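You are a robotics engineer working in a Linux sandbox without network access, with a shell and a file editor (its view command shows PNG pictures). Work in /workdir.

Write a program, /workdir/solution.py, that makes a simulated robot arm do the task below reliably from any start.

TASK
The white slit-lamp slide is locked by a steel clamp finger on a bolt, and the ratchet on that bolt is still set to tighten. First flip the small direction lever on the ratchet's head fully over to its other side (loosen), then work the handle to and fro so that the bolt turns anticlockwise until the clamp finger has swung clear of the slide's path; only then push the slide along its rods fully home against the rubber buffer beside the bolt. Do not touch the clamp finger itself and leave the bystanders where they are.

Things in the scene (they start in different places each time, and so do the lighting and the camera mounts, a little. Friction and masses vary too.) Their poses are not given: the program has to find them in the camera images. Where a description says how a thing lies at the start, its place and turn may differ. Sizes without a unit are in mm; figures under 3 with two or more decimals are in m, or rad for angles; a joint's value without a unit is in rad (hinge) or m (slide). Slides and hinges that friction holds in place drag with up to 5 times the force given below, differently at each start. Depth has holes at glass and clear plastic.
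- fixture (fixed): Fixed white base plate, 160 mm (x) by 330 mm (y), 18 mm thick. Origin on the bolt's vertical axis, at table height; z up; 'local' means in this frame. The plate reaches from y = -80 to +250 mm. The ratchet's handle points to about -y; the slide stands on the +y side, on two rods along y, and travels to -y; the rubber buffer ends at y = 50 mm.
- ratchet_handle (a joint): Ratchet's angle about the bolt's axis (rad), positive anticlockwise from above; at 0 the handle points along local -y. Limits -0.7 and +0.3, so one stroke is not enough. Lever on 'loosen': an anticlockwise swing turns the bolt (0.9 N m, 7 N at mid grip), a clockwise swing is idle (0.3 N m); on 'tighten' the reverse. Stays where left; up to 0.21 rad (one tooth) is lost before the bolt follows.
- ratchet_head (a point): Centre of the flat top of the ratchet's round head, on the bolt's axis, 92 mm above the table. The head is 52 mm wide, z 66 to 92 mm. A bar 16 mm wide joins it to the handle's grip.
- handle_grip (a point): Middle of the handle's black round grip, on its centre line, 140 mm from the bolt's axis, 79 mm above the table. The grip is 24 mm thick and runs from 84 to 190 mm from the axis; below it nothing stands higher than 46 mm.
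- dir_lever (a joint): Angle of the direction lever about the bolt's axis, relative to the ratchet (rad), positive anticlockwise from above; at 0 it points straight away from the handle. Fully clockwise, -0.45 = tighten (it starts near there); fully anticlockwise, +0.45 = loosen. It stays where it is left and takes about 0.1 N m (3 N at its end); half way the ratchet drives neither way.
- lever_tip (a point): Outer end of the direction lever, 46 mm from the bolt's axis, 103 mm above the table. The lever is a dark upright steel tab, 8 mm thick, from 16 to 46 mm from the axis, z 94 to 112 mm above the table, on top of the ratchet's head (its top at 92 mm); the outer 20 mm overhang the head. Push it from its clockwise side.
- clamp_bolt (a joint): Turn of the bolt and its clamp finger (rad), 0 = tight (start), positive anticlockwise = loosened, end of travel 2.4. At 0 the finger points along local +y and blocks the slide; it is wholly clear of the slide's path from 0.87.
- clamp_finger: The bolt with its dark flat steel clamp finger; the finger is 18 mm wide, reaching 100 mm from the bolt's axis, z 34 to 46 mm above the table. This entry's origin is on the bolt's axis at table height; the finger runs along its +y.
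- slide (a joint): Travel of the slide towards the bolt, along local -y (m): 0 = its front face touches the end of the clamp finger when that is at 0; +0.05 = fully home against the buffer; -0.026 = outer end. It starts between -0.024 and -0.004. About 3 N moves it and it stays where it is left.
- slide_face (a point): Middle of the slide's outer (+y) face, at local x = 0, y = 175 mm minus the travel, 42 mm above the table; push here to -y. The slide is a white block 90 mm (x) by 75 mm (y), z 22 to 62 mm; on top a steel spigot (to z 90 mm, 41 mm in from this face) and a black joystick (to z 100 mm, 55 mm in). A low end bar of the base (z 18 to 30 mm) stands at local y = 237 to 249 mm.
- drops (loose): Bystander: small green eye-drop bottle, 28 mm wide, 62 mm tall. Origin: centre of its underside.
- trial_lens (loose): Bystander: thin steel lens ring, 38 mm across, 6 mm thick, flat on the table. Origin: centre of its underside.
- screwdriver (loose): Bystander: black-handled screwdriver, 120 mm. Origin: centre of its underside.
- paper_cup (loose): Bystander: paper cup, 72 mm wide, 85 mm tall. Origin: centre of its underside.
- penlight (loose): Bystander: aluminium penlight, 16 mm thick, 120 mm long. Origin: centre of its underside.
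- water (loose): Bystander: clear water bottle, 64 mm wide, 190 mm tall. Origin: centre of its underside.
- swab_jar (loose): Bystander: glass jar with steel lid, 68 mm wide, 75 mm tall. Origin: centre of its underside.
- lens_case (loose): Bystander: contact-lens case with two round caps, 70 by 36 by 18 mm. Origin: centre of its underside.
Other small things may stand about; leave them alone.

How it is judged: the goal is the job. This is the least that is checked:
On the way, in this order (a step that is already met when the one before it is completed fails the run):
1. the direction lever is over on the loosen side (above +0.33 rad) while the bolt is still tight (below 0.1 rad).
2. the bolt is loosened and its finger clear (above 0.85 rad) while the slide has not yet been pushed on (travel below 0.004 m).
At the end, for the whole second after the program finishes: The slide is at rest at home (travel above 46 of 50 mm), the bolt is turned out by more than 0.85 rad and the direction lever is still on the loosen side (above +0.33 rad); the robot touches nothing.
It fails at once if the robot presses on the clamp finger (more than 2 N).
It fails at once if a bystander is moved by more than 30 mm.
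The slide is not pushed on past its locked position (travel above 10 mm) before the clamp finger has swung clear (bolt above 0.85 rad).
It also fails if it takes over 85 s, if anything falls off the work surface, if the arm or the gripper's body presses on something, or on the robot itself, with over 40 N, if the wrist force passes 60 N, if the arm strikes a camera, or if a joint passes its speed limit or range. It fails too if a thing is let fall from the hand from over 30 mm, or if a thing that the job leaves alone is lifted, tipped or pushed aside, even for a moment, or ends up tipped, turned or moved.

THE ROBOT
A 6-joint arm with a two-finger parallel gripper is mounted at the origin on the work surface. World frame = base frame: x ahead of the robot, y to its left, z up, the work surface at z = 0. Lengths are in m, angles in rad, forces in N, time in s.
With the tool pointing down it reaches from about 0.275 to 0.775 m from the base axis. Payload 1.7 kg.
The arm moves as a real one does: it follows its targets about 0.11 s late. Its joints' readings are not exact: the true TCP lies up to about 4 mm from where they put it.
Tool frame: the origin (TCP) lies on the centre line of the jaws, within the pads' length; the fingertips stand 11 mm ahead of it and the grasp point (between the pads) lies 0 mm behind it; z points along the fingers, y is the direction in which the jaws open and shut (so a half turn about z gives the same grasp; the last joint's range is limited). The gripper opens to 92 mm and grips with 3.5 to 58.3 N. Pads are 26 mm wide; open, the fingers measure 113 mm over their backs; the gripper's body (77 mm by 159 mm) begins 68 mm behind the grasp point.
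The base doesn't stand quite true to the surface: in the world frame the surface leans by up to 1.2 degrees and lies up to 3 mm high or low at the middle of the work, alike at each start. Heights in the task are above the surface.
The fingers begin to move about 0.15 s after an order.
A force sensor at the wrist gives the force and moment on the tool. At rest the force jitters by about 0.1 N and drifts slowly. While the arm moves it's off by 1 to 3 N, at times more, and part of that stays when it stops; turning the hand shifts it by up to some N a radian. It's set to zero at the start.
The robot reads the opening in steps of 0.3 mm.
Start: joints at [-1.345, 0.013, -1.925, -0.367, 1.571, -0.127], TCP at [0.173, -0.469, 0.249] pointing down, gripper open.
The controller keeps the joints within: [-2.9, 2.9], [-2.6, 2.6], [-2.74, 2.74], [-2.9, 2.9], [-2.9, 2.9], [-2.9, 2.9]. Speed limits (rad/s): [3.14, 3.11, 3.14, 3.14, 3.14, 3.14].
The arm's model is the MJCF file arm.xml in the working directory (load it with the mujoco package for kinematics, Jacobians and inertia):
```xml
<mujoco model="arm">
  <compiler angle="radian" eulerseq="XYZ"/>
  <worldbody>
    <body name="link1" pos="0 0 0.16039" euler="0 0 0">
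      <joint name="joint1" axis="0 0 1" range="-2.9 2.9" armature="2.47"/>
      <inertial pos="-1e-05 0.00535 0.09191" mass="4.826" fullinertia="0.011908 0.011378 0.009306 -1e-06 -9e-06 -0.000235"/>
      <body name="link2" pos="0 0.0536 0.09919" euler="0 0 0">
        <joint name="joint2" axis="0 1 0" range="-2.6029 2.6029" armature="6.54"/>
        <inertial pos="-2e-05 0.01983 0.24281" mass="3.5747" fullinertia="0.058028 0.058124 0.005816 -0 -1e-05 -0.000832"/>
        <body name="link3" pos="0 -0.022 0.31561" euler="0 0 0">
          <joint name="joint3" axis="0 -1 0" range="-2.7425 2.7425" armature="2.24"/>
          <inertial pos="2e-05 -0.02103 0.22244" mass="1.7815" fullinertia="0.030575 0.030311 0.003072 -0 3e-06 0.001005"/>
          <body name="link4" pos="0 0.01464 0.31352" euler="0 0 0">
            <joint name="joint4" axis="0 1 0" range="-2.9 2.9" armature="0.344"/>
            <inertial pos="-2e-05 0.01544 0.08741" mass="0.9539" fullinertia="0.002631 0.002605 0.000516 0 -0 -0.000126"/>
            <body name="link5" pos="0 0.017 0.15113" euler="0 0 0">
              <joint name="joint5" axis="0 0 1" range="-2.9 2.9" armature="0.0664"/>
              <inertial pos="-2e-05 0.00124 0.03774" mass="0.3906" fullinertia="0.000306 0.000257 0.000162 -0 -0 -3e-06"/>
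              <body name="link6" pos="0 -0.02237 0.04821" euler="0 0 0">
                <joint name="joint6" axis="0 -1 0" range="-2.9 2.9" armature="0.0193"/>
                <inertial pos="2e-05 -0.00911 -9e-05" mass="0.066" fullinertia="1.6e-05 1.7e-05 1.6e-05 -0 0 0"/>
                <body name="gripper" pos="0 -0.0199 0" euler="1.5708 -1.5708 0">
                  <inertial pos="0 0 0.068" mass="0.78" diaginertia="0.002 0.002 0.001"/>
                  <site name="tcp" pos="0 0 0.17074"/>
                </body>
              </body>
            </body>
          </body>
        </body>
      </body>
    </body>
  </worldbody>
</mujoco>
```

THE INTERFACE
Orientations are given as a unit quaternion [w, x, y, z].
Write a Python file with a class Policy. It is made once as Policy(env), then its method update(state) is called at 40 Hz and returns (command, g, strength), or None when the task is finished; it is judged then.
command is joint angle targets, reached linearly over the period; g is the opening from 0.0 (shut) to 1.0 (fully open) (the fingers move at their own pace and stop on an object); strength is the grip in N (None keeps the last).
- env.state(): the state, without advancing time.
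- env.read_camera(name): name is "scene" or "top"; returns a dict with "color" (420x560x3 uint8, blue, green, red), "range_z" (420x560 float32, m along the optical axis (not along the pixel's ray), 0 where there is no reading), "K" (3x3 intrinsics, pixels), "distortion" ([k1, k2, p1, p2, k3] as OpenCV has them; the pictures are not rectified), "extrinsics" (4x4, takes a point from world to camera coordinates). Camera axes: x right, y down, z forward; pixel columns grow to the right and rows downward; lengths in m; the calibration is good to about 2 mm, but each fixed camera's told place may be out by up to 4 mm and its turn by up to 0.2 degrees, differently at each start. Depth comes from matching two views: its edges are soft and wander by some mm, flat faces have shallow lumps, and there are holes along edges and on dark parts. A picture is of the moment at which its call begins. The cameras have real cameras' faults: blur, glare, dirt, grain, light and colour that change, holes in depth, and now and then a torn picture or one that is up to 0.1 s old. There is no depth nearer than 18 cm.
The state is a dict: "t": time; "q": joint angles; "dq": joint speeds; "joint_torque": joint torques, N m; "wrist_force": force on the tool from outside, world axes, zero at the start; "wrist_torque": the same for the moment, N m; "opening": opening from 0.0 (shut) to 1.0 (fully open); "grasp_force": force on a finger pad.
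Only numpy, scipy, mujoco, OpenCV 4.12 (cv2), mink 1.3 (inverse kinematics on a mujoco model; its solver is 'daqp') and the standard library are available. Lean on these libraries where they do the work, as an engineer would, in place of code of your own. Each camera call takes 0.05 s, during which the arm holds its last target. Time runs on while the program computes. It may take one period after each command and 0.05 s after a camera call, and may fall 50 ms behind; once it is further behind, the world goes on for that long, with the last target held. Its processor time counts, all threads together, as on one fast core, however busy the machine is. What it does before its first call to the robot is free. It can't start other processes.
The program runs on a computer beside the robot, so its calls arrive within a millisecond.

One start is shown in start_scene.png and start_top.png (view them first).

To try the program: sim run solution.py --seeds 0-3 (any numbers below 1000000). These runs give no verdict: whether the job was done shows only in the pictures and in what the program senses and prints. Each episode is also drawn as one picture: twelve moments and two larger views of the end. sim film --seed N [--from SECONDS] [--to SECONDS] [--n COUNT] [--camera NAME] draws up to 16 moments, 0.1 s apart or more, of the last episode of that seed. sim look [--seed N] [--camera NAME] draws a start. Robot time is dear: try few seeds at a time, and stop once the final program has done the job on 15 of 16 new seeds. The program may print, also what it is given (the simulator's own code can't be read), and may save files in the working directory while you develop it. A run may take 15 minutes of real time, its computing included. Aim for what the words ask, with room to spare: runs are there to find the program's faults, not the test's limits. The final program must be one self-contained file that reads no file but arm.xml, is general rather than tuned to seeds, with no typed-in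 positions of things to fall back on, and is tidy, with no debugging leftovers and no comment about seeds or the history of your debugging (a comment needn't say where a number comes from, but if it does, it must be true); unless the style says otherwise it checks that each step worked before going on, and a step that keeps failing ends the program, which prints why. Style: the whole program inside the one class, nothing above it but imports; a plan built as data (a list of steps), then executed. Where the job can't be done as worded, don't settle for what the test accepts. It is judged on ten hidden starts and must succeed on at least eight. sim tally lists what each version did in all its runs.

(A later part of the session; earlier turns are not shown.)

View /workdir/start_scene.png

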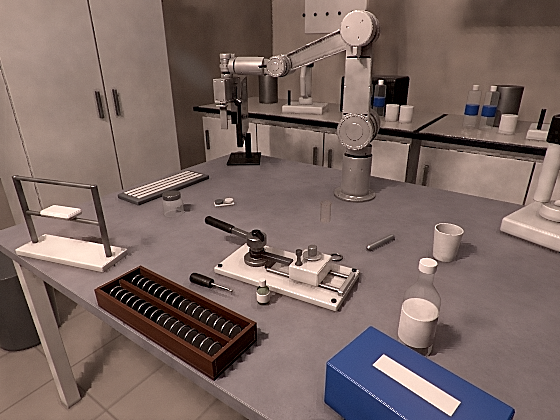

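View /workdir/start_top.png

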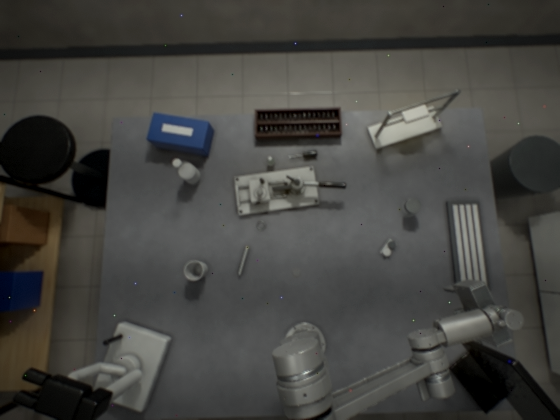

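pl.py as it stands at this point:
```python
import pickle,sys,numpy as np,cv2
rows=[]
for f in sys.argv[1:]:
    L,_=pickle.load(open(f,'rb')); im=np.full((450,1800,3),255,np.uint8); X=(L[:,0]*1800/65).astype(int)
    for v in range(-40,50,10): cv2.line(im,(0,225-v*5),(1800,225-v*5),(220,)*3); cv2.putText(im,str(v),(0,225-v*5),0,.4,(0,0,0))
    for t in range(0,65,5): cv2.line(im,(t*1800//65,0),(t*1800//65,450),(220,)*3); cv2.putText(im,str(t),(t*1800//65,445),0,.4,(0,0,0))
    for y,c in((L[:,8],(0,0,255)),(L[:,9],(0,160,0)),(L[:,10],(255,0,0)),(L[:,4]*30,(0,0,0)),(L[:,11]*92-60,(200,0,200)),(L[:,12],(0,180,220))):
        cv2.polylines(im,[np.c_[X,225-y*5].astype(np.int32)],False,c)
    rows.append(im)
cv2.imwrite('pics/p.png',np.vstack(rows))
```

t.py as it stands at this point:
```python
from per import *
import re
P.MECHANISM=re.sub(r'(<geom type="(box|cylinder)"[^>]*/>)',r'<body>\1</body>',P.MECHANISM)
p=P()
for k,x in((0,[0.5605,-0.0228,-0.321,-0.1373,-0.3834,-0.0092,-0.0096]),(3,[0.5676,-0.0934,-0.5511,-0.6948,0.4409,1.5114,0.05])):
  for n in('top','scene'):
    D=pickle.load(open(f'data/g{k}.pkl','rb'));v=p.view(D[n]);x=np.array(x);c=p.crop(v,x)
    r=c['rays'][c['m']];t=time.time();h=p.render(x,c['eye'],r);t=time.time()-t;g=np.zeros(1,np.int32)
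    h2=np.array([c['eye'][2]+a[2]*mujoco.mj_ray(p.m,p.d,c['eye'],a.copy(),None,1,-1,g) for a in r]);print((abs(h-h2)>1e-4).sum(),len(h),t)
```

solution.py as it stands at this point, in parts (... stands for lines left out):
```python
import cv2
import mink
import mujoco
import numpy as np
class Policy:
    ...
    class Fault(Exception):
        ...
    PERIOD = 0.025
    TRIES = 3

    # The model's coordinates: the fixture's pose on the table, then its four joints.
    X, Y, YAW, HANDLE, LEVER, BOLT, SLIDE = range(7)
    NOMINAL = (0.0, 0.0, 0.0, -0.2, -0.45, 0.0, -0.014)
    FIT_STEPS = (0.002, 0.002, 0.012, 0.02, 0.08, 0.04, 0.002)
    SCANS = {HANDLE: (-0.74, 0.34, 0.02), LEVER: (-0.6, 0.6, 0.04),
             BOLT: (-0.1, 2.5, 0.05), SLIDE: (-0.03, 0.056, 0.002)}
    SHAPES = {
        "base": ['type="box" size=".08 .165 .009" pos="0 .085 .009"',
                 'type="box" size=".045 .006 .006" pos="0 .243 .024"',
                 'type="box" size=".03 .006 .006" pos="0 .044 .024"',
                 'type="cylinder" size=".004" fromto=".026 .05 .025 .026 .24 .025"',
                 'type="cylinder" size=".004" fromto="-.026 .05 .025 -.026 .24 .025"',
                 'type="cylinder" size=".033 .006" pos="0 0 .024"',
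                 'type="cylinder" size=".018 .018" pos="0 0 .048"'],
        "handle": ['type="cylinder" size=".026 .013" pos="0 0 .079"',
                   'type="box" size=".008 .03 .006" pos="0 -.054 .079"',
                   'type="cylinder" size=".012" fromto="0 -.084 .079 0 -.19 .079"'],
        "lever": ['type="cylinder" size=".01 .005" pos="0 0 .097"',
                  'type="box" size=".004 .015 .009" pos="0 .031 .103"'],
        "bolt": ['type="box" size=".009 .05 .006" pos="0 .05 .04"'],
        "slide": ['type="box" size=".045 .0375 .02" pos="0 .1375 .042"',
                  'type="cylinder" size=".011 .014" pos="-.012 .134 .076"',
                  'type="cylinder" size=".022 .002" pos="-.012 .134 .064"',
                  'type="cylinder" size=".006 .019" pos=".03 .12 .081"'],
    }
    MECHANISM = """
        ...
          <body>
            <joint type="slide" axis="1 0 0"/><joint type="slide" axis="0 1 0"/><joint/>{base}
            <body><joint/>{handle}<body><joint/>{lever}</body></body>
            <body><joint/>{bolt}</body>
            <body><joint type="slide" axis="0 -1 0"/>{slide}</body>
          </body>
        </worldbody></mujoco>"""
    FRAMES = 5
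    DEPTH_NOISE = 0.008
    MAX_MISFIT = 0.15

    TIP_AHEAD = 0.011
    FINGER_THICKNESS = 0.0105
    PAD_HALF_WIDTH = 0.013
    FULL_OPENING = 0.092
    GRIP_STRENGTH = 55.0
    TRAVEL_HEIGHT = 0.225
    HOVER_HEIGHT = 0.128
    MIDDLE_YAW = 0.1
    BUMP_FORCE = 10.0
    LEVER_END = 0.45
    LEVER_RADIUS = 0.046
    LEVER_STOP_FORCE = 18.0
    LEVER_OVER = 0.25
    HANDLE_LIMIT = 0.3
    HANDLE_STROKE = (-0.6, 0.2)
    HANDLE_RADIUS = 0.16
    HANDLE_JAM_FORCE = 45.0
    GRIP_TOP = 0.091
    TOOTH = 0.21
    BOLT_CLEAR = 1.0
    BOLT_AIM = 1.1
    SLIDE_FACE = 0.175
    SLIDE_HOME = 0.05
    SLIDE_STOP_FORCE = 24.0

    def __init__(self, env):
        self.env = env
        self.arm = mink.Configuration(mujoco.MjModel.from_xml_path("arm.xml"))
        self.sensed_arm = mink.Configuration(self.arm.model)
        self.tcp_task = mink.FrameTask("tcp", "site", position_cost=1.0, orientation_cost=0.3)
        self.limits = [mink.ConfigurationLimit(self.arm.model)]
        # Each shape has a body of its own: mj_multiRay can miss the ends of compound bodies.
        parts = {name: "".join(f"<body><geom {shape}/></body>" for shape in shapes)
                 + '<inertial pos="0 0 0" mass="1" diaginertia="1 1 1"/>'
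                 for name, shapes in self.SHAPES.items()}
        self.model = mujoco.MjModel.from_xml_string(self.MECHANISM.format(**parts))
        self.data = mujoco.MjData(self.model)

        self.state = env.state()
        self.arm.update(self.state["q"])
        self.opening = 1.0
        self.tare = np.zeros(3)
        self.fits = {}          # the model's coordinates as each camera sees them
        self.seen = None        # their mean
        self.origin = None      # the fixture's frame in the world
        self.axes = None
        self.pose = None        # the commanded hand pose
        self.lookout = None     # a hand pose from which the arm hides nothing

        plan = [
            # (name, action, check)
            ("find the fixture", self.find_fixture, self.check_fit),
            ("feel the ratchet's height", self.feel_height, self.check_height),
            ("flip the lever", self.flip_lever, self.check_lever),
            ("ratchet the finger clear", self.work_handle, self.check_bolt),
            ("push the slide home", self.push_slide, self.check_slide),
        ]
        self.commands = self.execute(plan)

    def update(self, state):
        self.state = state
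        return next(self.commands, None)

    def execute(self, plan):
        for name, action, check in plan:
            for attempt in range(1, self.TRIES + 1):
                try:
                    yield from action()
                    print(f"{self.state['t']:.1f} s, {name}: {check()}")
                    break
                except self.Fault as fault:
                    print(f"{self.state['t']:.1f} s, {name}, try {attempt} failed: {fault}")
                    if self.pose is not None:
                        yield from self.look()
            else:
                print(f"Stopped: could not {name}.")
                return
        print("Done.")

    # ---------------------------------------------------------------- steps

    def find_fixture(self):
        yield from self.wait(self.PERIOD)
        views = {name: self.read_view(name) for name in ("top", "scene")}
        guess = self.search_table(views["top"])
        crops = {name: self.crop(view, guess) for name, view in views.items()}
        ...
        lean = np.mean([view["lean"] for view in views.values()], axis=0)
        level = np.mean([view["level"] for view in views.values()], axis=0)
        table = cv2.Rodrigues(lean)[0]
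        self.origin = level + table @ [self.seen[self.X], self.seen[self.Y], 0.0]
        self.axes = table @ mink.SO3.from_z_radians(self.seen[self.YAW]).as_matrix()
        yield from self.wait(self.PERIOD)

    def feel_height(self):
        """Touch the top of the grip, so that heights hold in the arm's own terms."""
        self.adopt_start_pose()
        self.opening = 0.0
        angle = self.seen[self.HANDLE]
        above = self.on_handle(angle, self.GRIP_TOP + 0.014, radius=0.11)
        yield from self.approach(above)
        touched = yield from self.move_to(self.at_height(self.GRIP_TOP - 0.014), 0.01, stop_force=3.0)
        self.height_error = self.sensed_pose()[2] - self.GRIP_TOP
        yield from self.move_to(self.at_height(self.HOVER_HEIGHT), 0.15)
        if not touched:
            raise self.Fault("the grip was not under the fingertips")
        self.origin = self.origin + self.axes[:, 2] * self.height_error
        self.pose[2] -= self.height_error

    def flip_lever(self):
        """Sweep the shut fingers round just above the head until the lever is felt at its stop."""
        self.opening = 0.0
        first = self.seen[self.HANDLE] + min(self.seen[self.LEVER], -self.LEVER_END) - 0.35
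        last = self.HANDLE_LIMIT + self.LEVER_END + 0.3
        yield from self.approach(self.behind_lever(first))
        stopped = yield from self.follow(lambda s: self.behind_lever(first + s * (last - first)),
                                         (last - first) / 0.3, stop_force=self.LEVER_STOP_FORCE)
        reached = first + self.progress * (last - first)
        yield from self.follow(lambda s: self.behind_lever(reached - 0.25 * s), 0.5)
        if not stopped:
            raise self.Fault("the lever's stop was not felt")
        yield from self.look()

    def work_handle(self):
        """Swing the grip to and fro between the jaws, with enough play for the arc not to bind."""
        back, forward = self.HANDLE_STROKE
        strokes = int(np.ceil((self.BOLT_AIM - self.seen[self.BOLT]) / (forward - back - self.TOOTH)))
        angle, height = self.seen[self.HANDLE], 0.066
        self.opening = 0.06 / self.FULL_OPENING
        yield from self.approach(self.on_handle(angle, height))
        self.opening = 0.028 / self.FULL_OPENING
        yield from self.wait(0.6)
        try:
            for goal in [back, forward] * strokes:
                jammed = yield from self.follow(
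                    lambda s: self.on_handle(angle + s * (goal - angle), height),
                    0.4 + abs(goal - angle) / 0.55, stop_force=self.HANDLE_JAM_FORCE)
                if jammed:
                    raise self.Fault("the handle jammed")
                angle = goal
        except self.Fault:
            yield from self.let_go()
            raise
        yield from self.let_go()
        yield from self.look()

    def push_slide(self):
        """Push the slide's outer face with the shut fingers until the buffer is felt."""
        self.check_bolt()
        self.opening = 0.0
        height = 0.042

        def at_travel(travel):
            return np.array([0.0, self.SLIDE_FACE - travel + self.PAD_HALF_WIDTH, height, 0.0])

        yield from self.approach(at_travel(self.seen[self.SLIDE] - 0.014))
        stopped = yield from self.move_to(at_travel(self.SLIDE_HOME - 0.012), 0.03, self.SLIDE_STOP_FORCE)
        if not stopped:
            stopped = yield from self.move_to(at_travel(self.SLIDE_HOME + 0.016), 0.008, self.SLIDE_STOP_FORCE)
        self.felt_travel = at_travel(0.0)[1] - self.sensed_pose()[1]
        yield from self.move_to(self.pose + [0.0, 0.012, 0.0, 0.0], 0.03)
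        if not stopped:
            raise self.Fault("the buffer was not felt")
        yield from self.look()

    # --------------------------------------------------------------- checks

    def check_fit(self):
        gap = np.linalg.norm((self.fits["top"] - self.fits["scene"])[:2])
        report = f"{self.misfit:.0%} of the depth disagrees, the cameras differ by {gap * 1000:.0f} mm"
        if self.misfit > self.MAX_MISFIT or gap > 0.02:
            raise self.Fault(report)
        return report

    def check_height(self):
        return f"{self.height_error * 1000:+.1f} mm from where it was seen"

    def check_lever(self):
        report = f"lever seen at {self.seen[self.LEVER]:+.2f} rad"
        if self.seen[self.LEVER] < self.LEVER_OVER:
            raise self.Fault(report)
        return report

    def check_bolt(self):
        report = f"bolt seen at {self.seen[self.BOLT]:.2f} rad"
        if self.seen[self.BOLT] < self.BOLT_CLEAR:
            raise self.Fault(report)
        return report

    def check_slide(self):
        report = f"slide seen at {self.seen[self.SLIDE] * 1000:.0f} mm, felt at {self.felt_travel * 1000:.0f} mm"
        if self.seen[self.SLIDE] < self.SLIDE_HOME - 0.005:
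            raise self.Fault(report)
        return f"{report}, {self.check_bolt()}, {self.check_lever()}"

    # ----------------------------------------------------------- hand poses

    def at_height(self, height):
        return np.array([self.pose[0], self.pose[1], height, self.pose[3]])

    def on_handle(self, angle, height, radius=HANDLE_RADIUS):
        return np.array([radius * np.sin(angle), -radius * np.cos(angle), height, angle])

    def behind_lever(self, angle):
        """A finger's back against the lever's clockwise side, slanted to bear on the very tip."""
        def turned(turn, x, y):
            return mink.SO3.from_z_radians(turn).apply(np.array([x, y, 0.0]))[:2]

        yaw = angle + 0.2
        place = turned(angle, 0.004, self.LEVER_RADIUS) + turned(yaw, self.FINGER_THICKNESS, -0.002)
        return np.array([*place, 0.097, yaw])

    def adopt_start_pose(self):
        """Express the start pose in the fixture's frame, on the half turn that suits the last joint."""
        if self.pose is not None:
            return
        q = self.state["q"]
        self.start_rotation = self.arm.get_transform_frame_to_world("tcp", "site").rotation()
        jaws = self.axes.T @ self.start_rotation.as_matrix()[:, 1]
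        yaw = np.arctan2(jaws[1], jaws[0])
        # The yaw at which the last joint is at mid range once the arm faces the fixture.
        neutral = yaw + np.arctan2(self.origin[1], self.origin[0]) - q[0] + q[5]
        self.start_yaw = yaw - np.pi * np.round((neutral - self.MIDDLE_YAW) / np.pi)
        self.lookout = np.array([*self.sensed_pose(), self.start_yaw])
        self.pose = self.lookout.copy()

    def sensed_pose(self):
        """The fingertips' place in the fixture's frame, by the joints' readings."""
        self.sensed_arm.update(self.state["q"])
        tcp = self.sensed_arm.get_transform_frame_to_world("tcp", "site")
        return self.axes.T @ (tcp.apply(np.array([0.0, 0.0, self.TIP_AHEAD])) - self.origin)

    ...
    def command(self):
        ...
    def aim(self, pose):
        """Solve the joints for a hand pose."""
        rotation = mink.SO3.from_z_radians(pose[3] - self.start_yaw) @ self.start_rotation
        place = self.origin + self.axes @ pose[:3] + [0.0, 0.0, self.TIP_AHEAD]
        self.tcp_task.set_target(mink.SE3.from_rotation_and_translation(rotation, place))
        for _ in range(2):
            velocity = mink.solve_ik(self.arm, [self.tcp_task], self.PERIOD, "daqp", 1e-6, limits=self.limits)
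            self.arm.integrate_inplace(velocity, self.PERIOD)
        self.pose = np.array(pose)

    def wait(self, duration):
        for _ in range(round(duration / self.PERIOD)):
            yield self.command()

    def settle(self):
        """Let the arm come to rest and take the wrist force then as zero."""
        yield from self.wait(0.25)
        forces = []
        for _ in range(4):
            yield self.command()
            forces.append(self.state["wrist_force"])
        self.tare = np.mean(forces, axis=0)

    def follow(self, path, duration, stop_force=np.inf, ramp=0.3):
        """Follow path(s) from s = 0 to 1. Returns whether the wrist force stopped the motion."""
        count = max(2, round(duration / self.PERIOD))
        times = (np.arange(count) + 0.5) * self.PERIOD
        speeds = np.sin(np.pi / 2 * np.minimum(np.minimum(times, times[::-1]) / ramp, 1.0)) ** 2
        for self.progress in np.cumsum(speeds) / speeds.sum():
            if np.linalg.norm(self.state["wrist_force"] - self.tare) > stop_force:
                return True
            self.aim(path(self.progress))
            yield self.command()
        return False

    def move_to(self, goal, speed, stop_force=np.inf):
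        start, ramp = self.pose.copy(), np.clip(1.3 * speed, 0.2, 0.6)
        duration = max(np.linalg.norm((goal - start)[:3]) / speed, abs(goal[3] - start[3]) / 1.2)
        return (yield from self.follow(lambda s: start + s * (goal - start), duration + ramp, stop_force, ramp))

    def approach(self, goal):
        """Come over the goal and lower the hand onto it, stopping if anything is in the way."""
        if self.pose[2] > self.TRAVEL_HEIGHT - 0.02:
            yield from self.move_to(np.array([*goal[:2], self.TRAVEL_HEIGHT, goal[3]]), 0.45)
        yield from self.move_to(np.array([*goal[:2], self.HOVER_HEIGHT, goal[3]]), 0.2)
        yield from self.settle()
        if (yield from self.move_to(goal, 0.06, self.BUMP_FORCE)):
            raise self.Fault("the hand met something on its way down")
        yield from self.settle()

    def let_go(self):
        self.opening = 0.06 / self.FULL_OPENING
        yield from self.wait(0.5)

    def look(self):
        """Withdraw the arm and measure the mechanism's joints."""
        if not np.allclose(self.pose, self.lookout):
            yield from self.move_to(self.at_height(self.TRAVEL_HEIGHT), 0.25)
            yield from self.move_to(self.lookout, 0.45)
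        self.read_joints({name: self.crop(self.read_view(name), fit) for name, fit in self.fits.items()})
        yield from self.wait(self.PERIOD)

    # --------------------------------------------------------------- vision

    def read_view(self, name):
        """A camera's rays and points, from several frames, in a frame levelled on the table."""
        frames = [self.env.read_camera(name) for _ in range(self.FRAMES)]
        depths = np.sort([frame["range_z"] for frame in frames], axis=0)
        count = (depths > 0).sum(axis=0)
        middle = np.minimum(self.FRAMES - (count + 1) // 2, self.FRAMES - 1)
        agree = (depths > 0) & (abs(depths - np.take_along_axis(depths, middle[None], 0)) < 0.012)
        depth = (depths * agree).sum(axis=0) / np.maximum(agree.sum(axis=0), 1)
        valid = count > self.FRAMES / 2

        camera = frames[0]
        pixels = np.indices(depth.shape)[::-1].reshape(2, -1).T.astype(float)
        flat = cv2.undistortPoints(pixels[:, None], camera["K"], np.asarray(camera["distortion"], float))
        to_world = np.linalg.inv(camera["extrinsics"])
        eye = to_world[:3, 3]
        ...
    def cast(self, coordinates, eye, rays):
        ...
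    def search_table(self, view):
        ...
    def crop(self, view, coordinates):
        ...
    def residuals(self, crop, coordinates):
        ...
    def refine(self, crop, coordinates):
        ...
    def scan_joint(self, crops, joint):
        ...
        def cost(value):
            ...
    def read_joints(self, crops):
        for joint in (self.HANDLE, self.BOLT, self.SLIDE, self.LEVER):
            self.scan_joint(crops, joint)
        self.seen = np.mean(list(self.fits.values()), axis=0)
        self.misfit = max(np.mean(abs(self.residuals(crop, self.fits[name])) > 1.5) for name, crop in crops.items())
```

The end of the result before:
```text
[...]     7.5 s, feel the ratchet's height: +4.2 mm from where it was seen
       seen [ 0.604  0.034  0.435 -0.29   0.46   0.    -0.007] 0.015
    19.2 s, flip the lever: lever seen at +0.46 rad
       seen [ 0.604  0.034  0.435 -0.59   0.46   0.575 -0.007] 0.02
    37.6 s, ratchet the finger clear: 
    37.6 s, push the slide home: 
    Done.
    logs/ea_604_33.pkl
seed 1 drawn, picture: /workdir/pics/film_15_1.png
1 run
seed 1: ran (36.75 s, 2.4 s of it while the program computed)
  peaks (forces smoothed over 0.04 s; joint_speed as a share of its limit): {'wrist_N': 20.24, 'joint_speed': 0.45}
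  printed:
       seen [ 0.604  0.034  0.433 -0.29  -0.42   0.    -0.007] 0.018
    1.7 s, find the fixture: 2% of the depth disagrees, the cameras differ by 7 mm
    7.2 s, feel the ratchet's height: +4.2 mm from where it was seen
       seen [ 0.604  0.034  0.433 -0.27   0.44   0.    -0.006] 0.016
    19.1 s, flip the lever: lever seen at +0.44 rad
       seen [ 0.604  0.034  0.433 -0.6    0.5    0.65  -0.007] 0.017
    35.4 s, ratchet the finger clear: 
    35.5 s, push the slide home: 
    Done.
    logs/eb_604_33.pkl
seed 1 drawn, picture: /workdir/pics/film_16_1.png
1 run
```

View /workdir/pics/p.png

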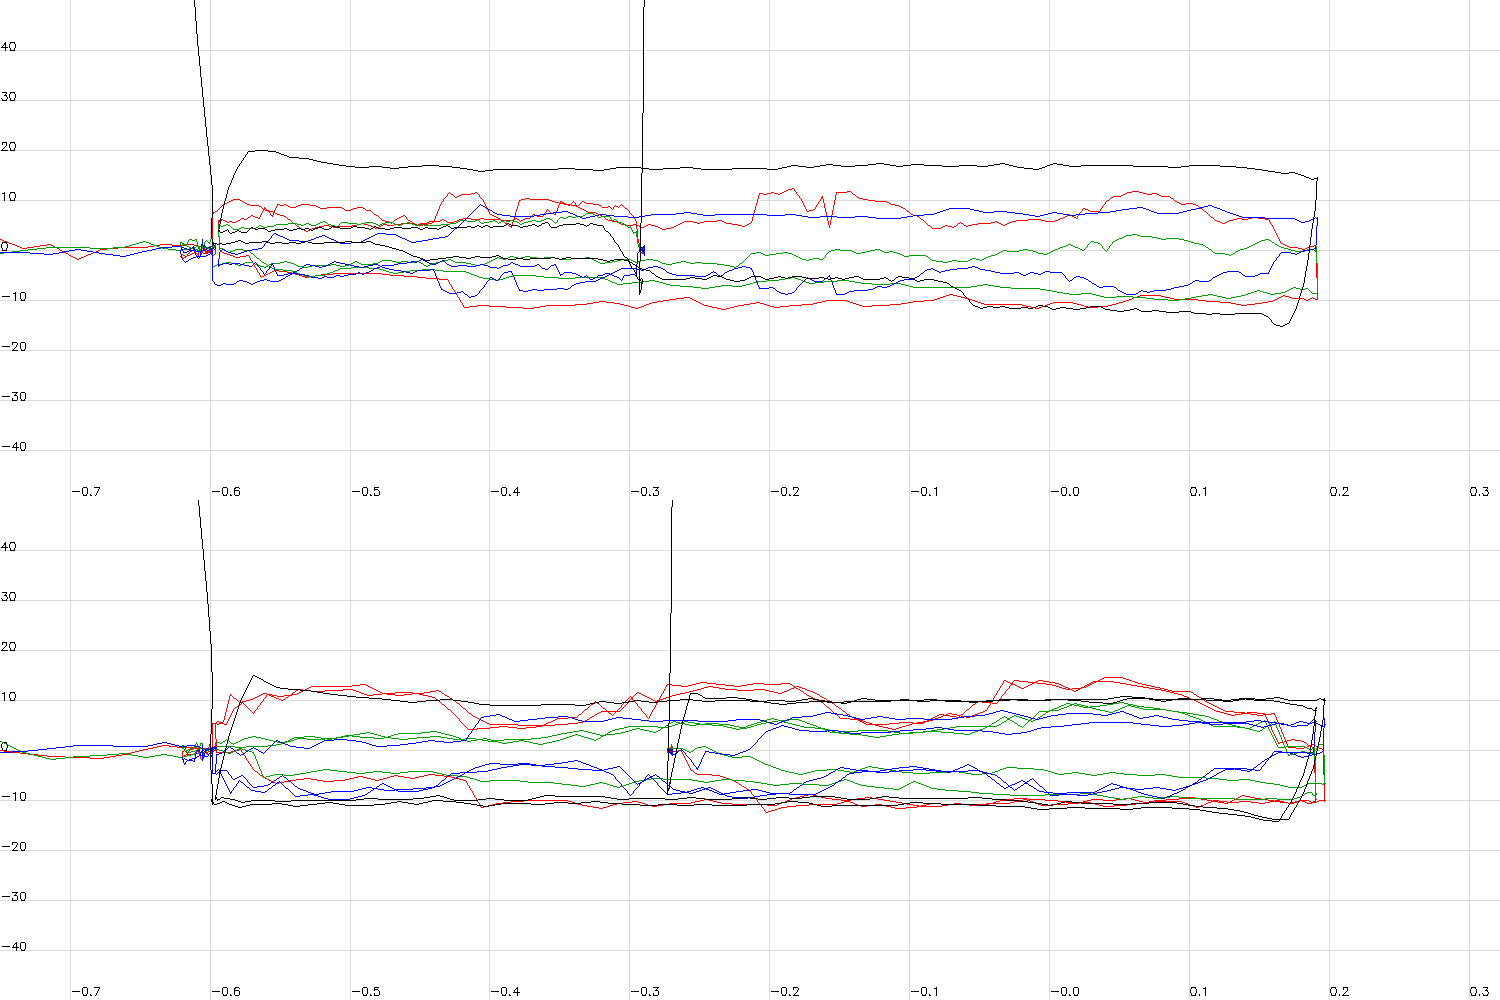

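```bash
cd /workdir; python - <<'E'
s=open('solution.py').read()
def between(a,b,new):
    global s
    i=s.index(a); j=s.index(b,i); s=s[:i]+new+s[j:]
def rep(a,b):
    global s
    assert s.count(a)==1,a
    s=s.replace(a,b)

between("    TIP_AHEAD = 0.011","    def __init__",'''    # The hand.
    TIP_AHEAD = 0.011
    FINGER_THICKNESS = 0.0105
    PAD_HALF_WIDTH = 0.013
    FULL_OPENING = 0.092
    GRIP_STRENGTH = 55.0
    TRAVEL_HEIGHT = 0.225       # over every bystander
    HOVER_HEIGHT = 0.125        # over every part of the fixture
    MIDDLE_YAW = 0.1            # middle of the yaws that the job needs
    TOUCH_FORCE = 4.0
    BUMP_FORCE = 8.0
    MAX_FORCE = 48.0

    # The mechanism. Each stop force lies above the greatest drag of its joint.
    LEVER_END = 0.45
    LEVER_RADIUS = 0.046
    LEVER_SLANT = 0.2
    LEVER_STOP_FORCE = 17.0
    LEVER_OVER = 0.28           # as seen; the cameras read this small part only roughly
    HANDLE_LIMIT = 0.3
    HANDLE_STROKE = (-0.6, 0.2)
    HANDLE_RADIUS = 0.165
    HANDLE_STOP_FORCE = 35.0
    DRIVE_SPEED = 0.55
    IDLE_SPEED = 0.22           # any faster, the pawl drags the bolt back with it
    GRIP_TOP = 0.091
    TOOTH = 0.21
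    BOLT_CLEAR = 0.97
    BOLT_AIM = 1.1
    SLIDE_FACE = 0.175
    SLIDE_TOP = 0.062
    SLIDE_HOME = 0.05
    SLIDE_STOP_FORCE = 22.0

''')
rep('''        self.pose = None        # the commanded hand pose
        self.lookout = None     # a hand pose from which the arm hides nothing
''','''        self.pose = None        # the commanded hand pose
        self.lookout = None     # the start pose, in which the arm hides nothing from the cameras
        self.lookout_rotation = self.arm.get_transform_frame_to_world("tcp", "site").rotation()
''')
rep('''        self.seen = None        # their mean
''','''        self.seen = None        # their mean
        self.misfit = 1.0       # the share of pixels that the model does not explain
''')
between("        plan = [","        self.commands",'''        plan = [
            # (name, actions, checks)
            ("find the fixture", [self.find_fixture], [self.check_fit]),
            ("feel the ratchet's height", [self.feel_height], []),
            ("flip the lever", [self.flip_lever, self.look], [self.check_lever]),
            ("ratchet the finger clear", [self.work_handle, self.look], [self.check_bolt]),
            ("push the slide home", [self.push_slide, self.look],
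             [self.check_slide, self.check_bolt, self.check_lever]),
        ]
''')
between("    def execute","    # ---------------------------------------------------------------- steps",'''    def execute(self, plan):
        for name, actions, checks in plan:
            for attempt in range(1, self.TRIES + 1):
                try:
                    for action in actions:
                        yield from action()
                    print(f"{self.state['t']:.1f} s, {name}:", ", ".join(["ok"] + [check() for check in checks]))
                    break
                except self.Fault as fault:
                    print(f"{self.state['t']:.1f} s, {name}: try {attempt} failed, {fault}")
                    if self.pose is not None:
                        yield from self.look()
            else:
                print(f"Stopped: could not {name}.")
                return
        print("Done.")

''')
between("    def feel_height","    # --------------------------------------------------------------- checks",'''    def feel_height(self):
        """Touch the top of the grip, so that heights hold in the arm's own terms."""
        if self.pose is None:
            self.adopt_start_pose()
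        self.opening = 0.0
        start = self.GRIP_TOP + 0.016
        yield from self.approach(self.on_handle(self.seen[self.HANDLE], start, radius=0.11), start)
        touched = yield from self.move_to(self.at_height(self.GRIP_TOP - 0.014), 0.012, self.TOUCH_FORCE)
        error = self.sensed_place()[2] - self.GRIP_TOP
        yield from self.move_to(self.at_height(self.HOVER_HEIGHT + max(error, 0.0)), 0.15)
        if not touched or abs(error) > 0.012:
            raise self.Fault("the grip was not felt where it was seen")
        self.origin = self.origin + self.axes[:, 2] * error
        self.pose[2] -= error

    def flip_lever(self):
        """Sweep the shut fingers round just above the head until the lever is felt at its stop."""
        self.opening = 0.0
        first = self.seen[self.HANDLE] - self.LEVER_END - 0.35
        last = self.HANDLE_LIMIT + self.LEVER_END + 0.3     # a stiff lever carries the ratchet along
        yield from self.approach(self.behind_lever(first), self.HOVER_HEIGHT)
        stopped = yield from self.sweep(self.behind_lever, first, last, 0.35, self.LEVER_STOP_FORCE)
        reached = self.pose[3] - self.LEVER_SLANT
        yield from self.sweep(self.behind_lever, reached, reached - 0.25, 1.0)
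        if not stopped:
            raise self.Fault("the lever's stop was not felt")

    def work_handle(self):
        """Swing the grip to and fro between the jaws, with enough play for the arc not to bind.

        The first swing loosens: an idle swing is heavy while the bolt is still on its seat.
        """
        back, forward = self.HANDLE_STROKE
        angle = self.seen[self.HANDLE]
        to_go = self.BOLT_AIM - self.seen[self.BOLT] - max(forward - angle - self.TOOTH, 0.0)
        strokes = int(np.ceil(to_go / (forward - back - self.TOOTH)))
        wide, snug = 0.06 / self.FULL_OPENING, 0.028 / self.FULL_OPENING

        self.opening = wide
        yield from self.approach(self.on_handle(angle), self.GRIP_TOP + 0.012)
        self.opening = snug
        yield from self.wait(0.4)
        for goal in [forward] + [back, forward] * strokes:
            speed = self.DRIVE_SPEED if goal > angle else self.IDLE_SPEED
            jammed = yield from self.sweep(self.on_handle, angle, goal, speed, self.HANDLE_STOP_FORCE)
            if jammed:
                break
            angle = goal
        self.opening = wide
        yield from self.wait(0.4)
        if jammed:
            raise self.Fault("the handle jammed")

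    def push_slide(self):
        """Push the slide's outer face with the shut fingers until the buffer is felt."""
        self.check_bolt()
        self.opening = 0.0
        yield from self.approach(self.behind_slide(self.seen[self.SLIDE] - 0.014), self.SLIDE_TOP + 0.012)
        for travel, speed in ((self.SLIDE_HOME - 0.01, 0.035), (self.SLIDE_HOME + 0.016, 0.01)):
            stopped = yield from self.move_to(self.behind_slide(travel), speed, self.SLIDE_STOP_FORCE)
            if stopped:
                break
        yield from self.move_to(self.pose + [0.0, 0.012, 0.0, 0.0], 0.05)
        if not stopped:
            raise self.Fault("the buffer was not felt")

    def look(self):
        """Withdraw the arm and measure the mechanism's joints."""
        if not np.allclose(self.pose, self.lookout):
            yield from self.move_to(self.at_height(self.TRAVEL_HEIGHT), 0.3)
            yield from self.move_to(self.lookout, 0.55)
        self.read_joints({name: self.crop(self.read_view(name), fit) for name, fit in self.fits.items()})
        yield from self.wait(self.PERIOD)

''')
between("    def check_height","    def check_lever","")
between("    def check_slide","    # ----------------------------------------------------------- hand",'''    def check_slide(self):
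        report = f"slide seen at {self.seen[self.SLIDE] * 1000:.0f} mm"
        if self.seen[self.SLIDE] < self.SLIDE_HOME - 0.004:
            raise self.Fault(report)
        return report

''')
rep("def on_handle(self, angle, height, radius","def on_handle(self, angle, height=0.066, radius")
rep("yaw = angle + 0.2","yaw = angle + self.LEVER_SLANT")
between("    def adopt_start_pose","        # The yaw at",'''    def behind_slide(self, travel):
        return np.array([0.0, self.SLIDE_FACE - travel + self.PAD_HALF_WIDTH, 0.042, 0.0])

    def adopt_start_pose(self):
        """Express the start pose in the fixture's frame, on the half turn that suits the last joint."""
        q = self.state["q"]
        jaws = self.axes.T @ self.lookout_rotation.as_matrix()[:, 1]
        yaw = np.arctan2(jaws[1], jaws[0])
''')
rep("self.start_yaw = yaw - np.pi","yaw -= np.pi")
rep("*self.sensed_pose(), self.start_yaw]","*self.sensed_place(), yaw]")
rep("def sensed_pose","def sensed_place")
rep("self.start_yaw) @ self.start_rotation","self.lookout[3]) @ self.lookout_rotation")
between("    def settle","    # --------------------------------------------------------------- vision",'''    def settle(self):
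        """Let the arm come to rest and take the wrist force then as zero."""
        yield from self.wait(0.2)
        forces = []
        for _ in range(3):
            yield self.command()
            forces.append(self.state["wrist_force"])
        self.tare = np.mean(forces, axis=0)

    def follow(self, path, duration, ramp, stop_force):
        """Follow path(s) from s = 0 to 1, easing in and out. Returns whether a force stopped the hand.

        With a stop force, the hand slows as the force against its motion nears it, and halts there.
        """
        count = max(2, round((duration + ramp) / self.PERIOD))
        times = (np.arange(count) + 0.5) * self.PERIOD
        speeds = np.sin(np.pi / 2 * np.minimum(np.minimum(times, times[::-1]) / ramp, 1.0)) ** 2
        progress = np.r_[0.0, np.cumsum(speeds) / speeds.sum()]
        tick, s = 0.0, 0.0
        while tick < count:
            pace = 1.0
            if stop_force is not None:
                force = self.state["wrist_force"] - self.tare
                heading = self.axes @ (path(s + 0.01) - path(s))[:3]
                load = -force @ heading / (np.linalg.norm(heading) + 1e-12) / stop_force
                if load > 1.0 or np.linalg.norm(force) > self.MAX_FORCE:
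                    return True
                pace = np.clip((1.0 - load) / 0.25, 0.4, 1.0)
            tick += pace
            s = np.interp(tick, np.arange(count + 1), progress)
            self.aim(path(s))
            yield self.command()
        return False

    def move_to(self, goal, speed, stop_force=None):
        start = self.pose.copy()
        duration = max(np.linalg.norm((goal - start)[:3]) / speed, abs(goal[3] - start[3]) / 1.5)
        ramp = np.clip(1.1 * speed, 0.2, 0.6)
        return (yield from self.follow(lambda s: start + s * (goal - start), duration, ramp, stop_force))

    def sweep(self, pose_at, first, last, speed, stop_force=None):
        """Move round the bolt's axis through pose_at(angle)."""
        return (yield from self.follow(lambda s: pose_at(first + s * (last - first)),
                                       abs(last - first) / speed, 0.3, stop_force))

    def approach(self, goal, free_height):
        """Come over the goal and lower the hand onto it; below the free height, feel the way."""
        def over_goal(height):
            return np.array([goal[0], goal[1], height, goal[3]])

        if np.allclose(self.pose, self.lookout):
            yield from self.move_to(over_goal(self.TRAVEL_HEIGHT), 0.55)
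        yield from self.move_to(over_goal(free_height), 0.25)
        yield from self.settle()
        if goal[2] < free_height:
            if (yield from self.move_to(goal, 0.045, self.BUMP_FORCE)):
                raise self.Fault("the hand met something on its way down")
            yield from self.settle()

''')
open('solution.py','w').write(s)
E
sed -i 's/sensed_pose/sensed_place/' tail.txt
cat solution.py tail.txt > dev.py; rm logs/*; sim run dev.py --seeds 2-5
```

```text
seed 2: ran (56.13 s, 3.11 s of it while the program computed)
  peaks (forces smoothed over 0.04 s; joint_speed as a share of its limit): {'wrist_N': 32.24, 'joint_speed': 0.45}
  printed:
       seen [ 0.617  0.031 -0.086 -0.19  -0.4    0.    -0.021] 0.017
    1.8 s, find the fixture: ok, 2% of the depth disagrees, the cameras differ by 6 mm
    7.0 s, feel the ratchet's height: ok
       seen [ 0.617  0.031 -0.086 -0.01   0.4    0.    -0.02 ] 0.014
    19.1 s, flip the lever: ok, lever seen at +0.40 rad
       seen [ 0.617  0.031 -0.086  0.18   0.34   1.45  -0.021] 0.017
    41.1 s, ratchet the finger clear: ok, bolt seen at 1.45 rad
       seen [ 0.617  0.031 -0.086  0.18   0.34   1.45   0.048] 0.019
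    54.8 s, push the slide home: ok, slide seen at 48 mm, bolt seen at 1.45 rad, lever seen at +0.34 rad
    Done.
    logs/617_30.pkl
seed 3: ran (50.97 s, 2.77 s of it while the program computed)
  peaks (forces smoothed over 0.04 s; joint_speed as a share of its limit): {'wrist_N': 28.87, 'joint_speed': 0.51}
  printed:
       seen [ 0.573  0.007  0.45  -0.36  -0.46  -0.025 -0.015] 0.02
    1.9 s, find the fixture: ok, 2% of the depth disagrees, the cameras differ by 3 mm
    6.1 s, feel the ratchet's height: ok
       seen [ 0.573  0.007  0.45  -0.21   0.44  -0.025 -0.015] 0.022
    16.8 s, flip the lever: ok, lever seen at +0.44 rad
       seen [ 0.573  0.007  0.45   0.15   0.5    1.625 -0.015] 0.02
    37.4 s, ratchet the finger clear: ok, bolt seen at 1.63 rad
       seen [0.573 0.007 0.45  0.15  0.5   1.625 0.05 ] 0.017
    49.7 s, push the slide home: ok, slide seen at 50 mm, bolt seen at 1.63 rad, lever seen at +0.50 rad
    Done.
    logs/572_7.pkl
seed 4: ran (52.57 s, 2.39 s of it while the program computed)
  peaks (forces smoothed over 0.04 s; joint_speed as a share of its limit): {'wrist_N': 32.16, 'joint_speed': 0.44}
  printed:
       seen [ 0.571 -0.09  -0.553 -0.2   -0.42   0.025 -0.009] 0.019
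    1.6 s, find the fixture: ok, 2% of the depth disagrees, the cameras differ by 7 mm
    6.5 s, feel the ratchet's height: ok
       seen [ 0.571 -0.09  -0.553 -0.03   0.42   0.    -0.009] 0.016
    17.7 s, flip the lever: ok, lever seen at +0.42 rad
       seen [ 0.571 -0.09  -0.553  0.16   0.44   1.425 -0.009] 0.02
    39.2 s, ratchet the finger clear: ok, bolt seen at 1.43 rad
       seen [ 0.571 -0.09  -0.553  0.16   0.44   1.425  0.048] 0.018
    51.3 s, push the slide home: ok, slide seen at 48 mm, bolt seen at 1.43 rad, lever seen at +0.44 rad
    Done.
    logs/571_-90.pkl
seed 5: ran (62.15 s, 4.22 s of it while the program computed)
  peaks (forces smoothed over 0.04 s; joint_speed as a share of its limit): {'wrist_N': 25.71, 'joint_speed': 0.63}
  printed:
       seen [ 0.553 -0.11   0.042 -0.38  -0.46   0.    -0.016] 0.032
    2.1 s, find the fixture: ok, 3% of the depth disagrees, the cameras differ by 4 mm
    6.4 s, feel the ratchet's height: ok
       seen [ 0.553 -0.11   0.042 -0.22   0.38   0.    -0.016] 0.036
    17.2 s, flip the lever: ok, lever seen at +0.38 rad
       seen [ 0.553 -0.11   0.042  0.15   0.38   1.625 -0.016] 0.033
    37.6 s, ratchet the finger clear: ok, bolt seen at 1.63 rad
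       seen [ 0.553 -0.11   0.042  0.15   0.36   0.425  0.05 ] 0.035
    49.7 s, push the slide home: try 1 failed, bolt seen at 0.43 rad
       seen [ 0.553 -0.11   0.042  0.15   0.4    1.625  0.051] 0.032
       seen [ 0.553 -0.11   0.042  0.15   0.38   1.65   0.052] 0.03
    60.9 s, push the slide home: ok, slide seen at 52 mm, bolt seen at 1.65 rad, lever seen at +0.38 rad
    Done.
    logs/553_-110.pkl
seed 2 drawn, picture: /workdir/pics/film_20_2.png
seed 3 drawn, picture: /workdir/pics/film_20_3.png
seed 4 drawn, picture: /workdir/pics/film_20_4.png
seed 5 drawn, picture: /workdir/pics/film_20_5.png
4 run
```

```bash
cd /workdir; sed -i 's/for joint in (self.HANDLE, self.BOLT, self.SLIDE, self.LEVER):/for joint in (self.SLIDE, self.HANDLE, self.BOLT, self.LEVER):     # largest part first/' solution.py
cat solution.py tail.txt > ea.py; sed -i "s#logs/%d_%d#logs/ea_%d_%d#" ea.py; cat >> ea.py <<E
    def push_slide(self): yield from self.flip_lever()
    def check_slide(self): return ''
E
sim run ea.py --seeds 2; python pl.py logs/ea_* logs/572* logs/571* logs/553*
```

View /workdir/pics/p.png

```text
seed 2: ran (55.63 s, 2.77 s of it while the program computed)
  peaks (forces smoothed over 0.04 s; joint_speed as a share of its limit): {'wrist_N': 31.82, 'joint_speed': 0.45}
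  printed:
       seen [ 0.618  0.031 -0.085 -0.19  -0.4   -0.025 -0.02 ] 0.017
    1.7 s, find the fixture: ok, 2% of the depth disagrees, the cameras differ by 5 mm
    6.9 s, feel the ratchet's height: ok
       seen [ 0.618  0.031 -0.085 -0.02   0.42   0.    -0.021] 0.016
    18.9 s, flip the lever: ok, lever seen at +0.42 rad
       seen [ 0.618  0.031 -0.085  0.18   0.38   1.45  -0.02 ] 0.019
    40.8 s, ratchet the finger clear: ok, bolt seen at 1.45 rad
       seen [ 0.618  0.031 -0.085  0.18   0.34   1.45  -0.021] 0.017
    54.3 s, push the slide home: ok, , bolt seen at 1.45 rad, lever seen at +0.34 rad
    Done.
    logs/ea_617_30.pkl
seed 2 drawn, picture: /workdir/pics/film_21_2.png
1 run
```

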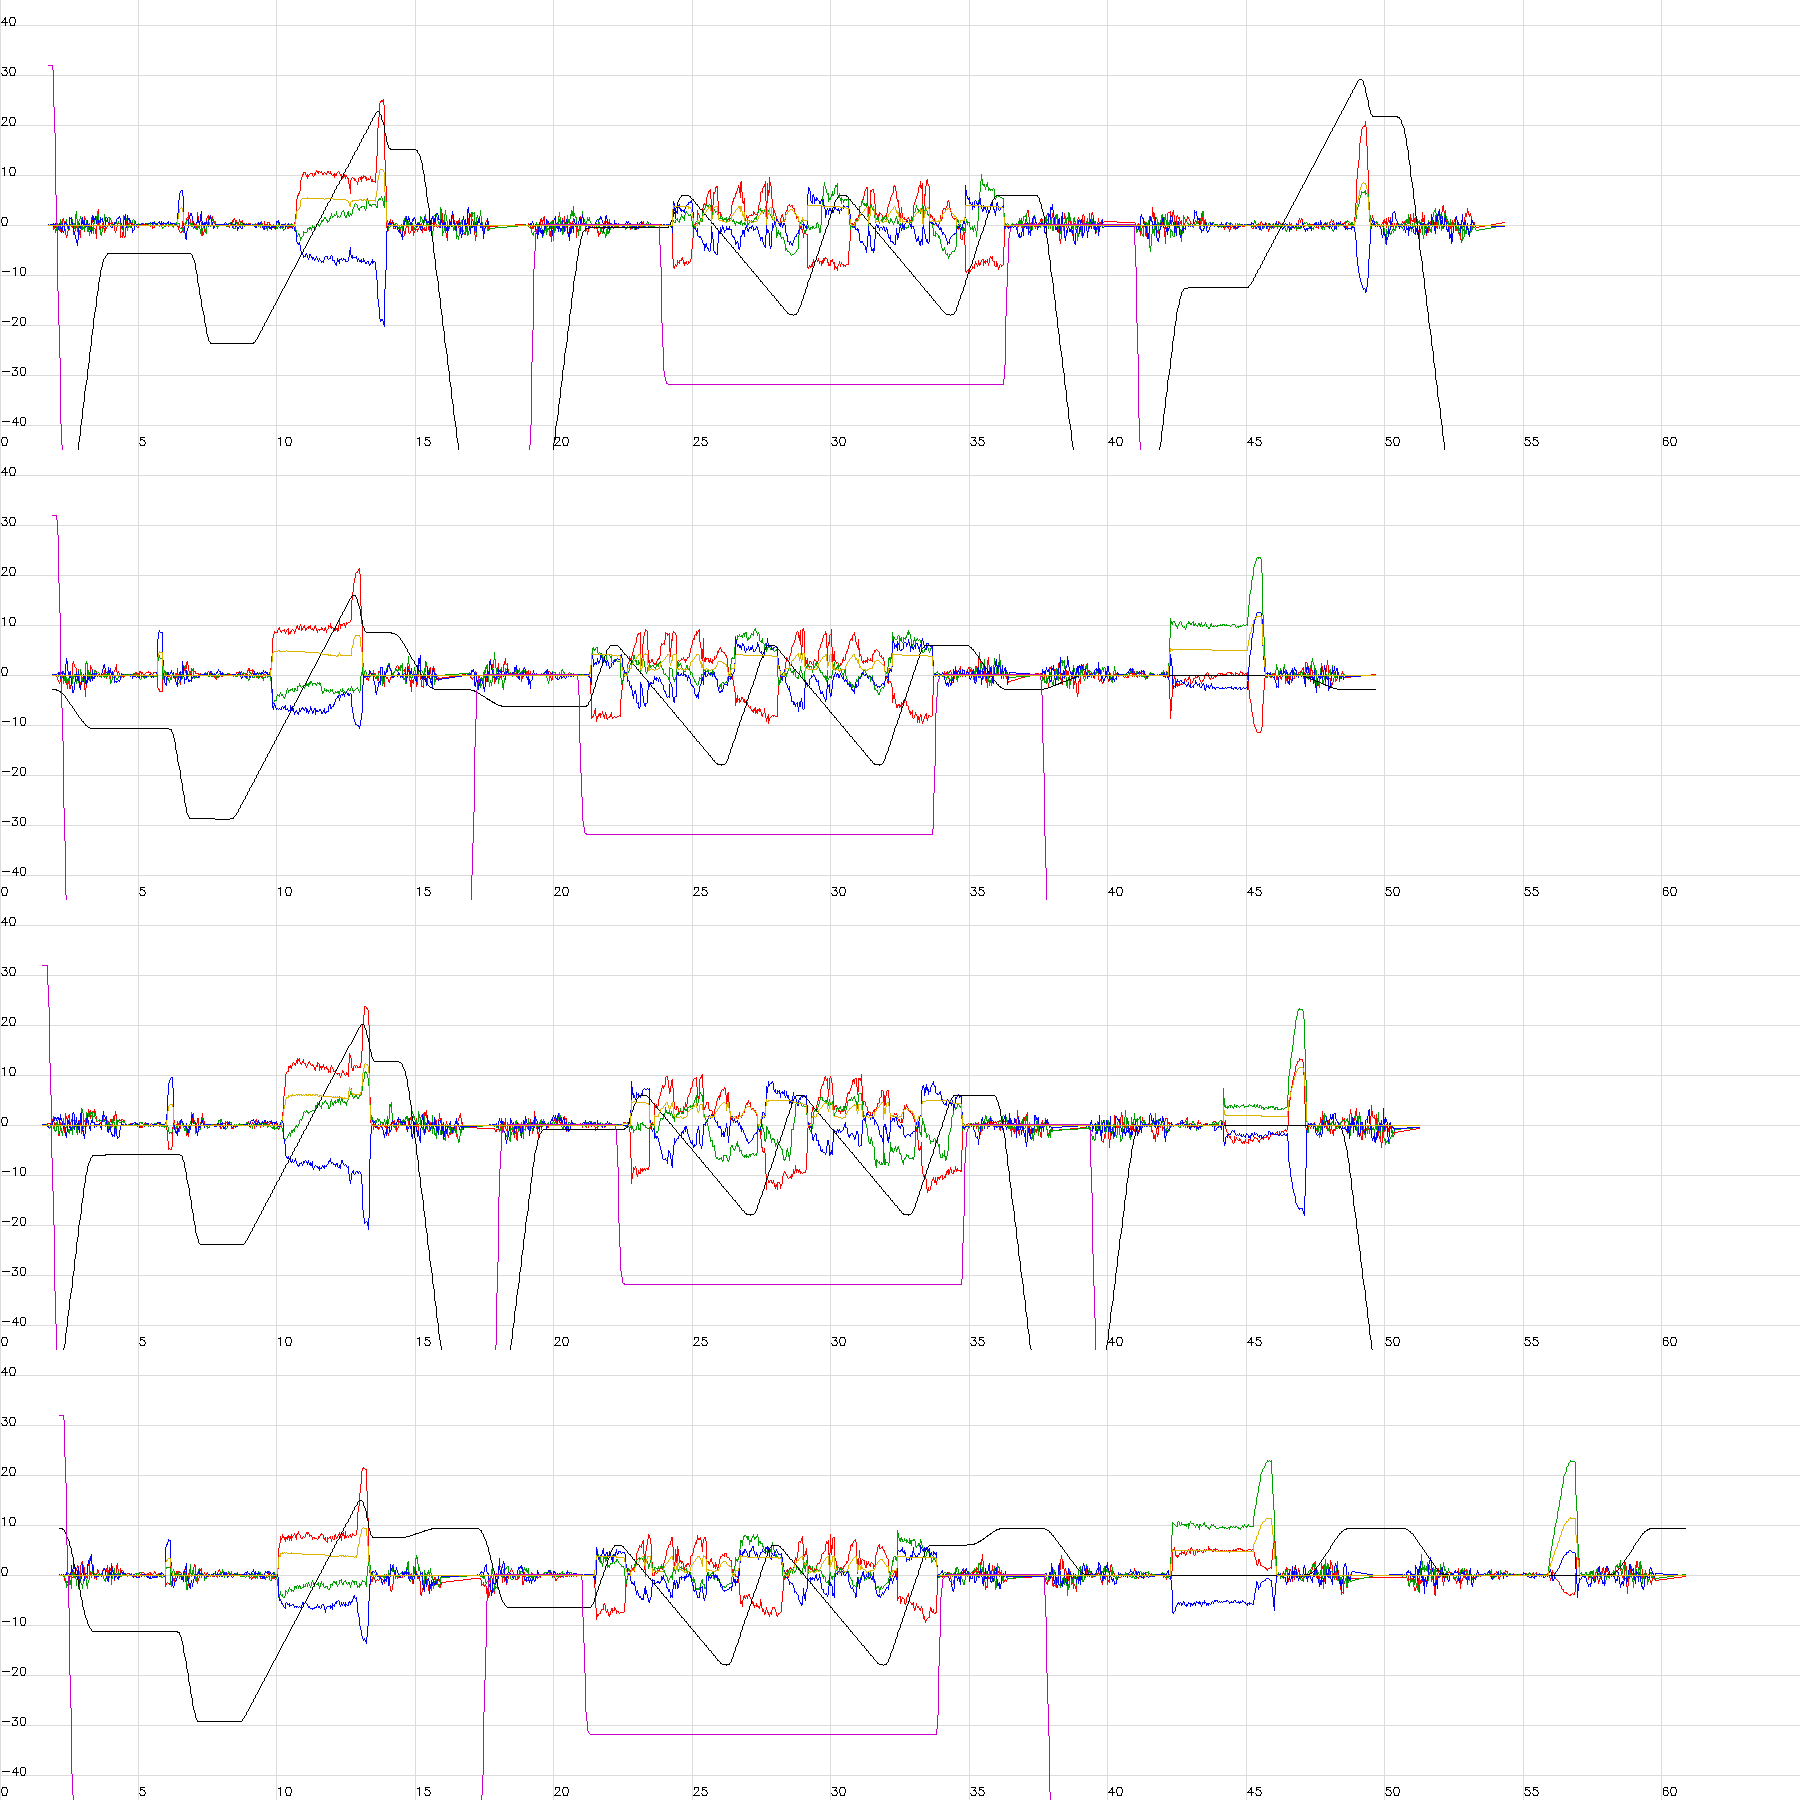

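```bash
cd /workdir; python - <<'E'
s=open('solution.py').read()
def rep(a,b):
    global s
    assert s.count(a)==1,a
    s=s.replace(a,b)
rep('''[self.push_slide, self.look],
             [self.check_slide, self.check_bolt, self.check_lever]),
''','''[self.push_slide, self.look], [self.check_slide]),
            ("confirm the bolt and the lever", [], [self.check_bolt, self.check_lever]),
''')
rep("LEVER_STOP_FORCE = 17.0","LEVER_STOP_FORCE = 19.0")
rep("    LEVER_OVER = 0.28           # as seen; the cameras read this small part only roughly\n","")
rep("    BOLT_CLEAR = 0.97\n","")
rep('''    SLIDE_STOP_FORCE = 22.0
''','''    SLIDE_STOP_FORCE = 22.0

    # What the cameras must see. For the lever and the slide they only confirm a stop that was felt.
    LEVER_OVER = 0.25
    BOLT_CLEAR = 0.97
    SLIDE_IN = 0.045
''')
rep("< self.SLIDE_HOME - 0.004","< self.SLIDE_IN")
rep("    FRAMES = 5\n    DEPTH_NOISE = 0.008\n    MAX_MISFIT = 0.15\n","    FRAMES = 5\n    DEPTH_NOISE = 0.008\n    MAX_MISFIT = 0.15\n    MAX_CAMERA_GAP = 0.022\n")
rep("gap > 0.02:","gap > self.MAX_CAMERA_GAP:")
rep("    SHAPES = {","    # Sizes are from the task's description; those of the trim it leaves out are judged from pictures.\n    SHAPES = {")
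open('solution.py','w').write(s)
E
cat > t.py <<'E'
exec(open('off.py').read().split('for k in')[0])
for k in range(12):
    e=Env(k);p=Policy(e);list(p.find_fixture());v=p.read_view('top');P=v['points'][v['valid']]
    P=P[(P[:,2]>.11)&(P[:,2]<.22)&(P[:,1]>.2)&(P[:,0]>.4)&(P[:,0]<.76)]
    cap=np.median(P[P[:,2]>.17],0); L=p.axes.T@(cap-p.origin)
    y=p.behind_slide(p.seen[6]-.014)[1]
    print(k,p.seen[:3],cap,L,'gap to hand body mm',round(1e3*(np.hypot(max(abs(L[0])-.08,0),L[1]-y-.0385)-.032)))
E
python t.py
```

```text
0 [ 0.5544 -0.0248 -0.3303] [0.6454 0.5286 0.1862] [-0.0927  0.5559  0.1783] gap to hand body mm 273
1 [0.6043 0.0337 0.4299] [0.6175 0.4792 0.1845] [0.2008 0.4011 0.1773] gap to hand body mm 164
2 [0.5729 0.0074 0.4477] [0.6356 0.4916 0.1868] [0.269 0.41  0.183] gap to hand body mm 212
3 [ 0.5708 -0.09   -0.5529] [0.6338 0.5235 0.1848] [-0.2682  0.5579  0.175 ] gap to hand body mm 329
4 [ 0.5539 -0.1103  0.0453] [0.5397 0.5157 0.1847] [0.0162 0.628  0.1773] gap to hand body mm 339
5 [ 0.6176  0.0309 -0.0853] [0.6145 0.4643 0.1845] [-0.0378  0.4343  0.1761] gap to hand body mm 142
6 [0.5087 0.0466 0.3779] [0.579  0.4838 0.1881] [0.2293 0.3814 0.1823] gap to hand body mm 166
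7 [0.6102 0.0984 0.1087] [0.5809 0.529  0.1851] [0.0199 0.4332 0.1767] gap to hand body mm 136
8 [0.6371 0.1449 0.0231] [0.5562 0.4607 0.1845] [-0.0711  0.3194  0.1792] gap to hand body mm 30
9 [ 0.6321 -0.0261 -0.0082] [0.598  0.4868 0.1845] [-0.036   0.515   0.1763] gap to hand body mm 235
10 [0.5816 0.065  0.0846] [0.6049 0.4826 0.1841] [0.0603 0.416  0.1772] gap to hand body mm 121
11 [ 0.6107 -0.0717 -0.1408] [0.5748 0.4503 0.1852] [-0.107   0.5145  0.1777] gap to hand body mm 234
```

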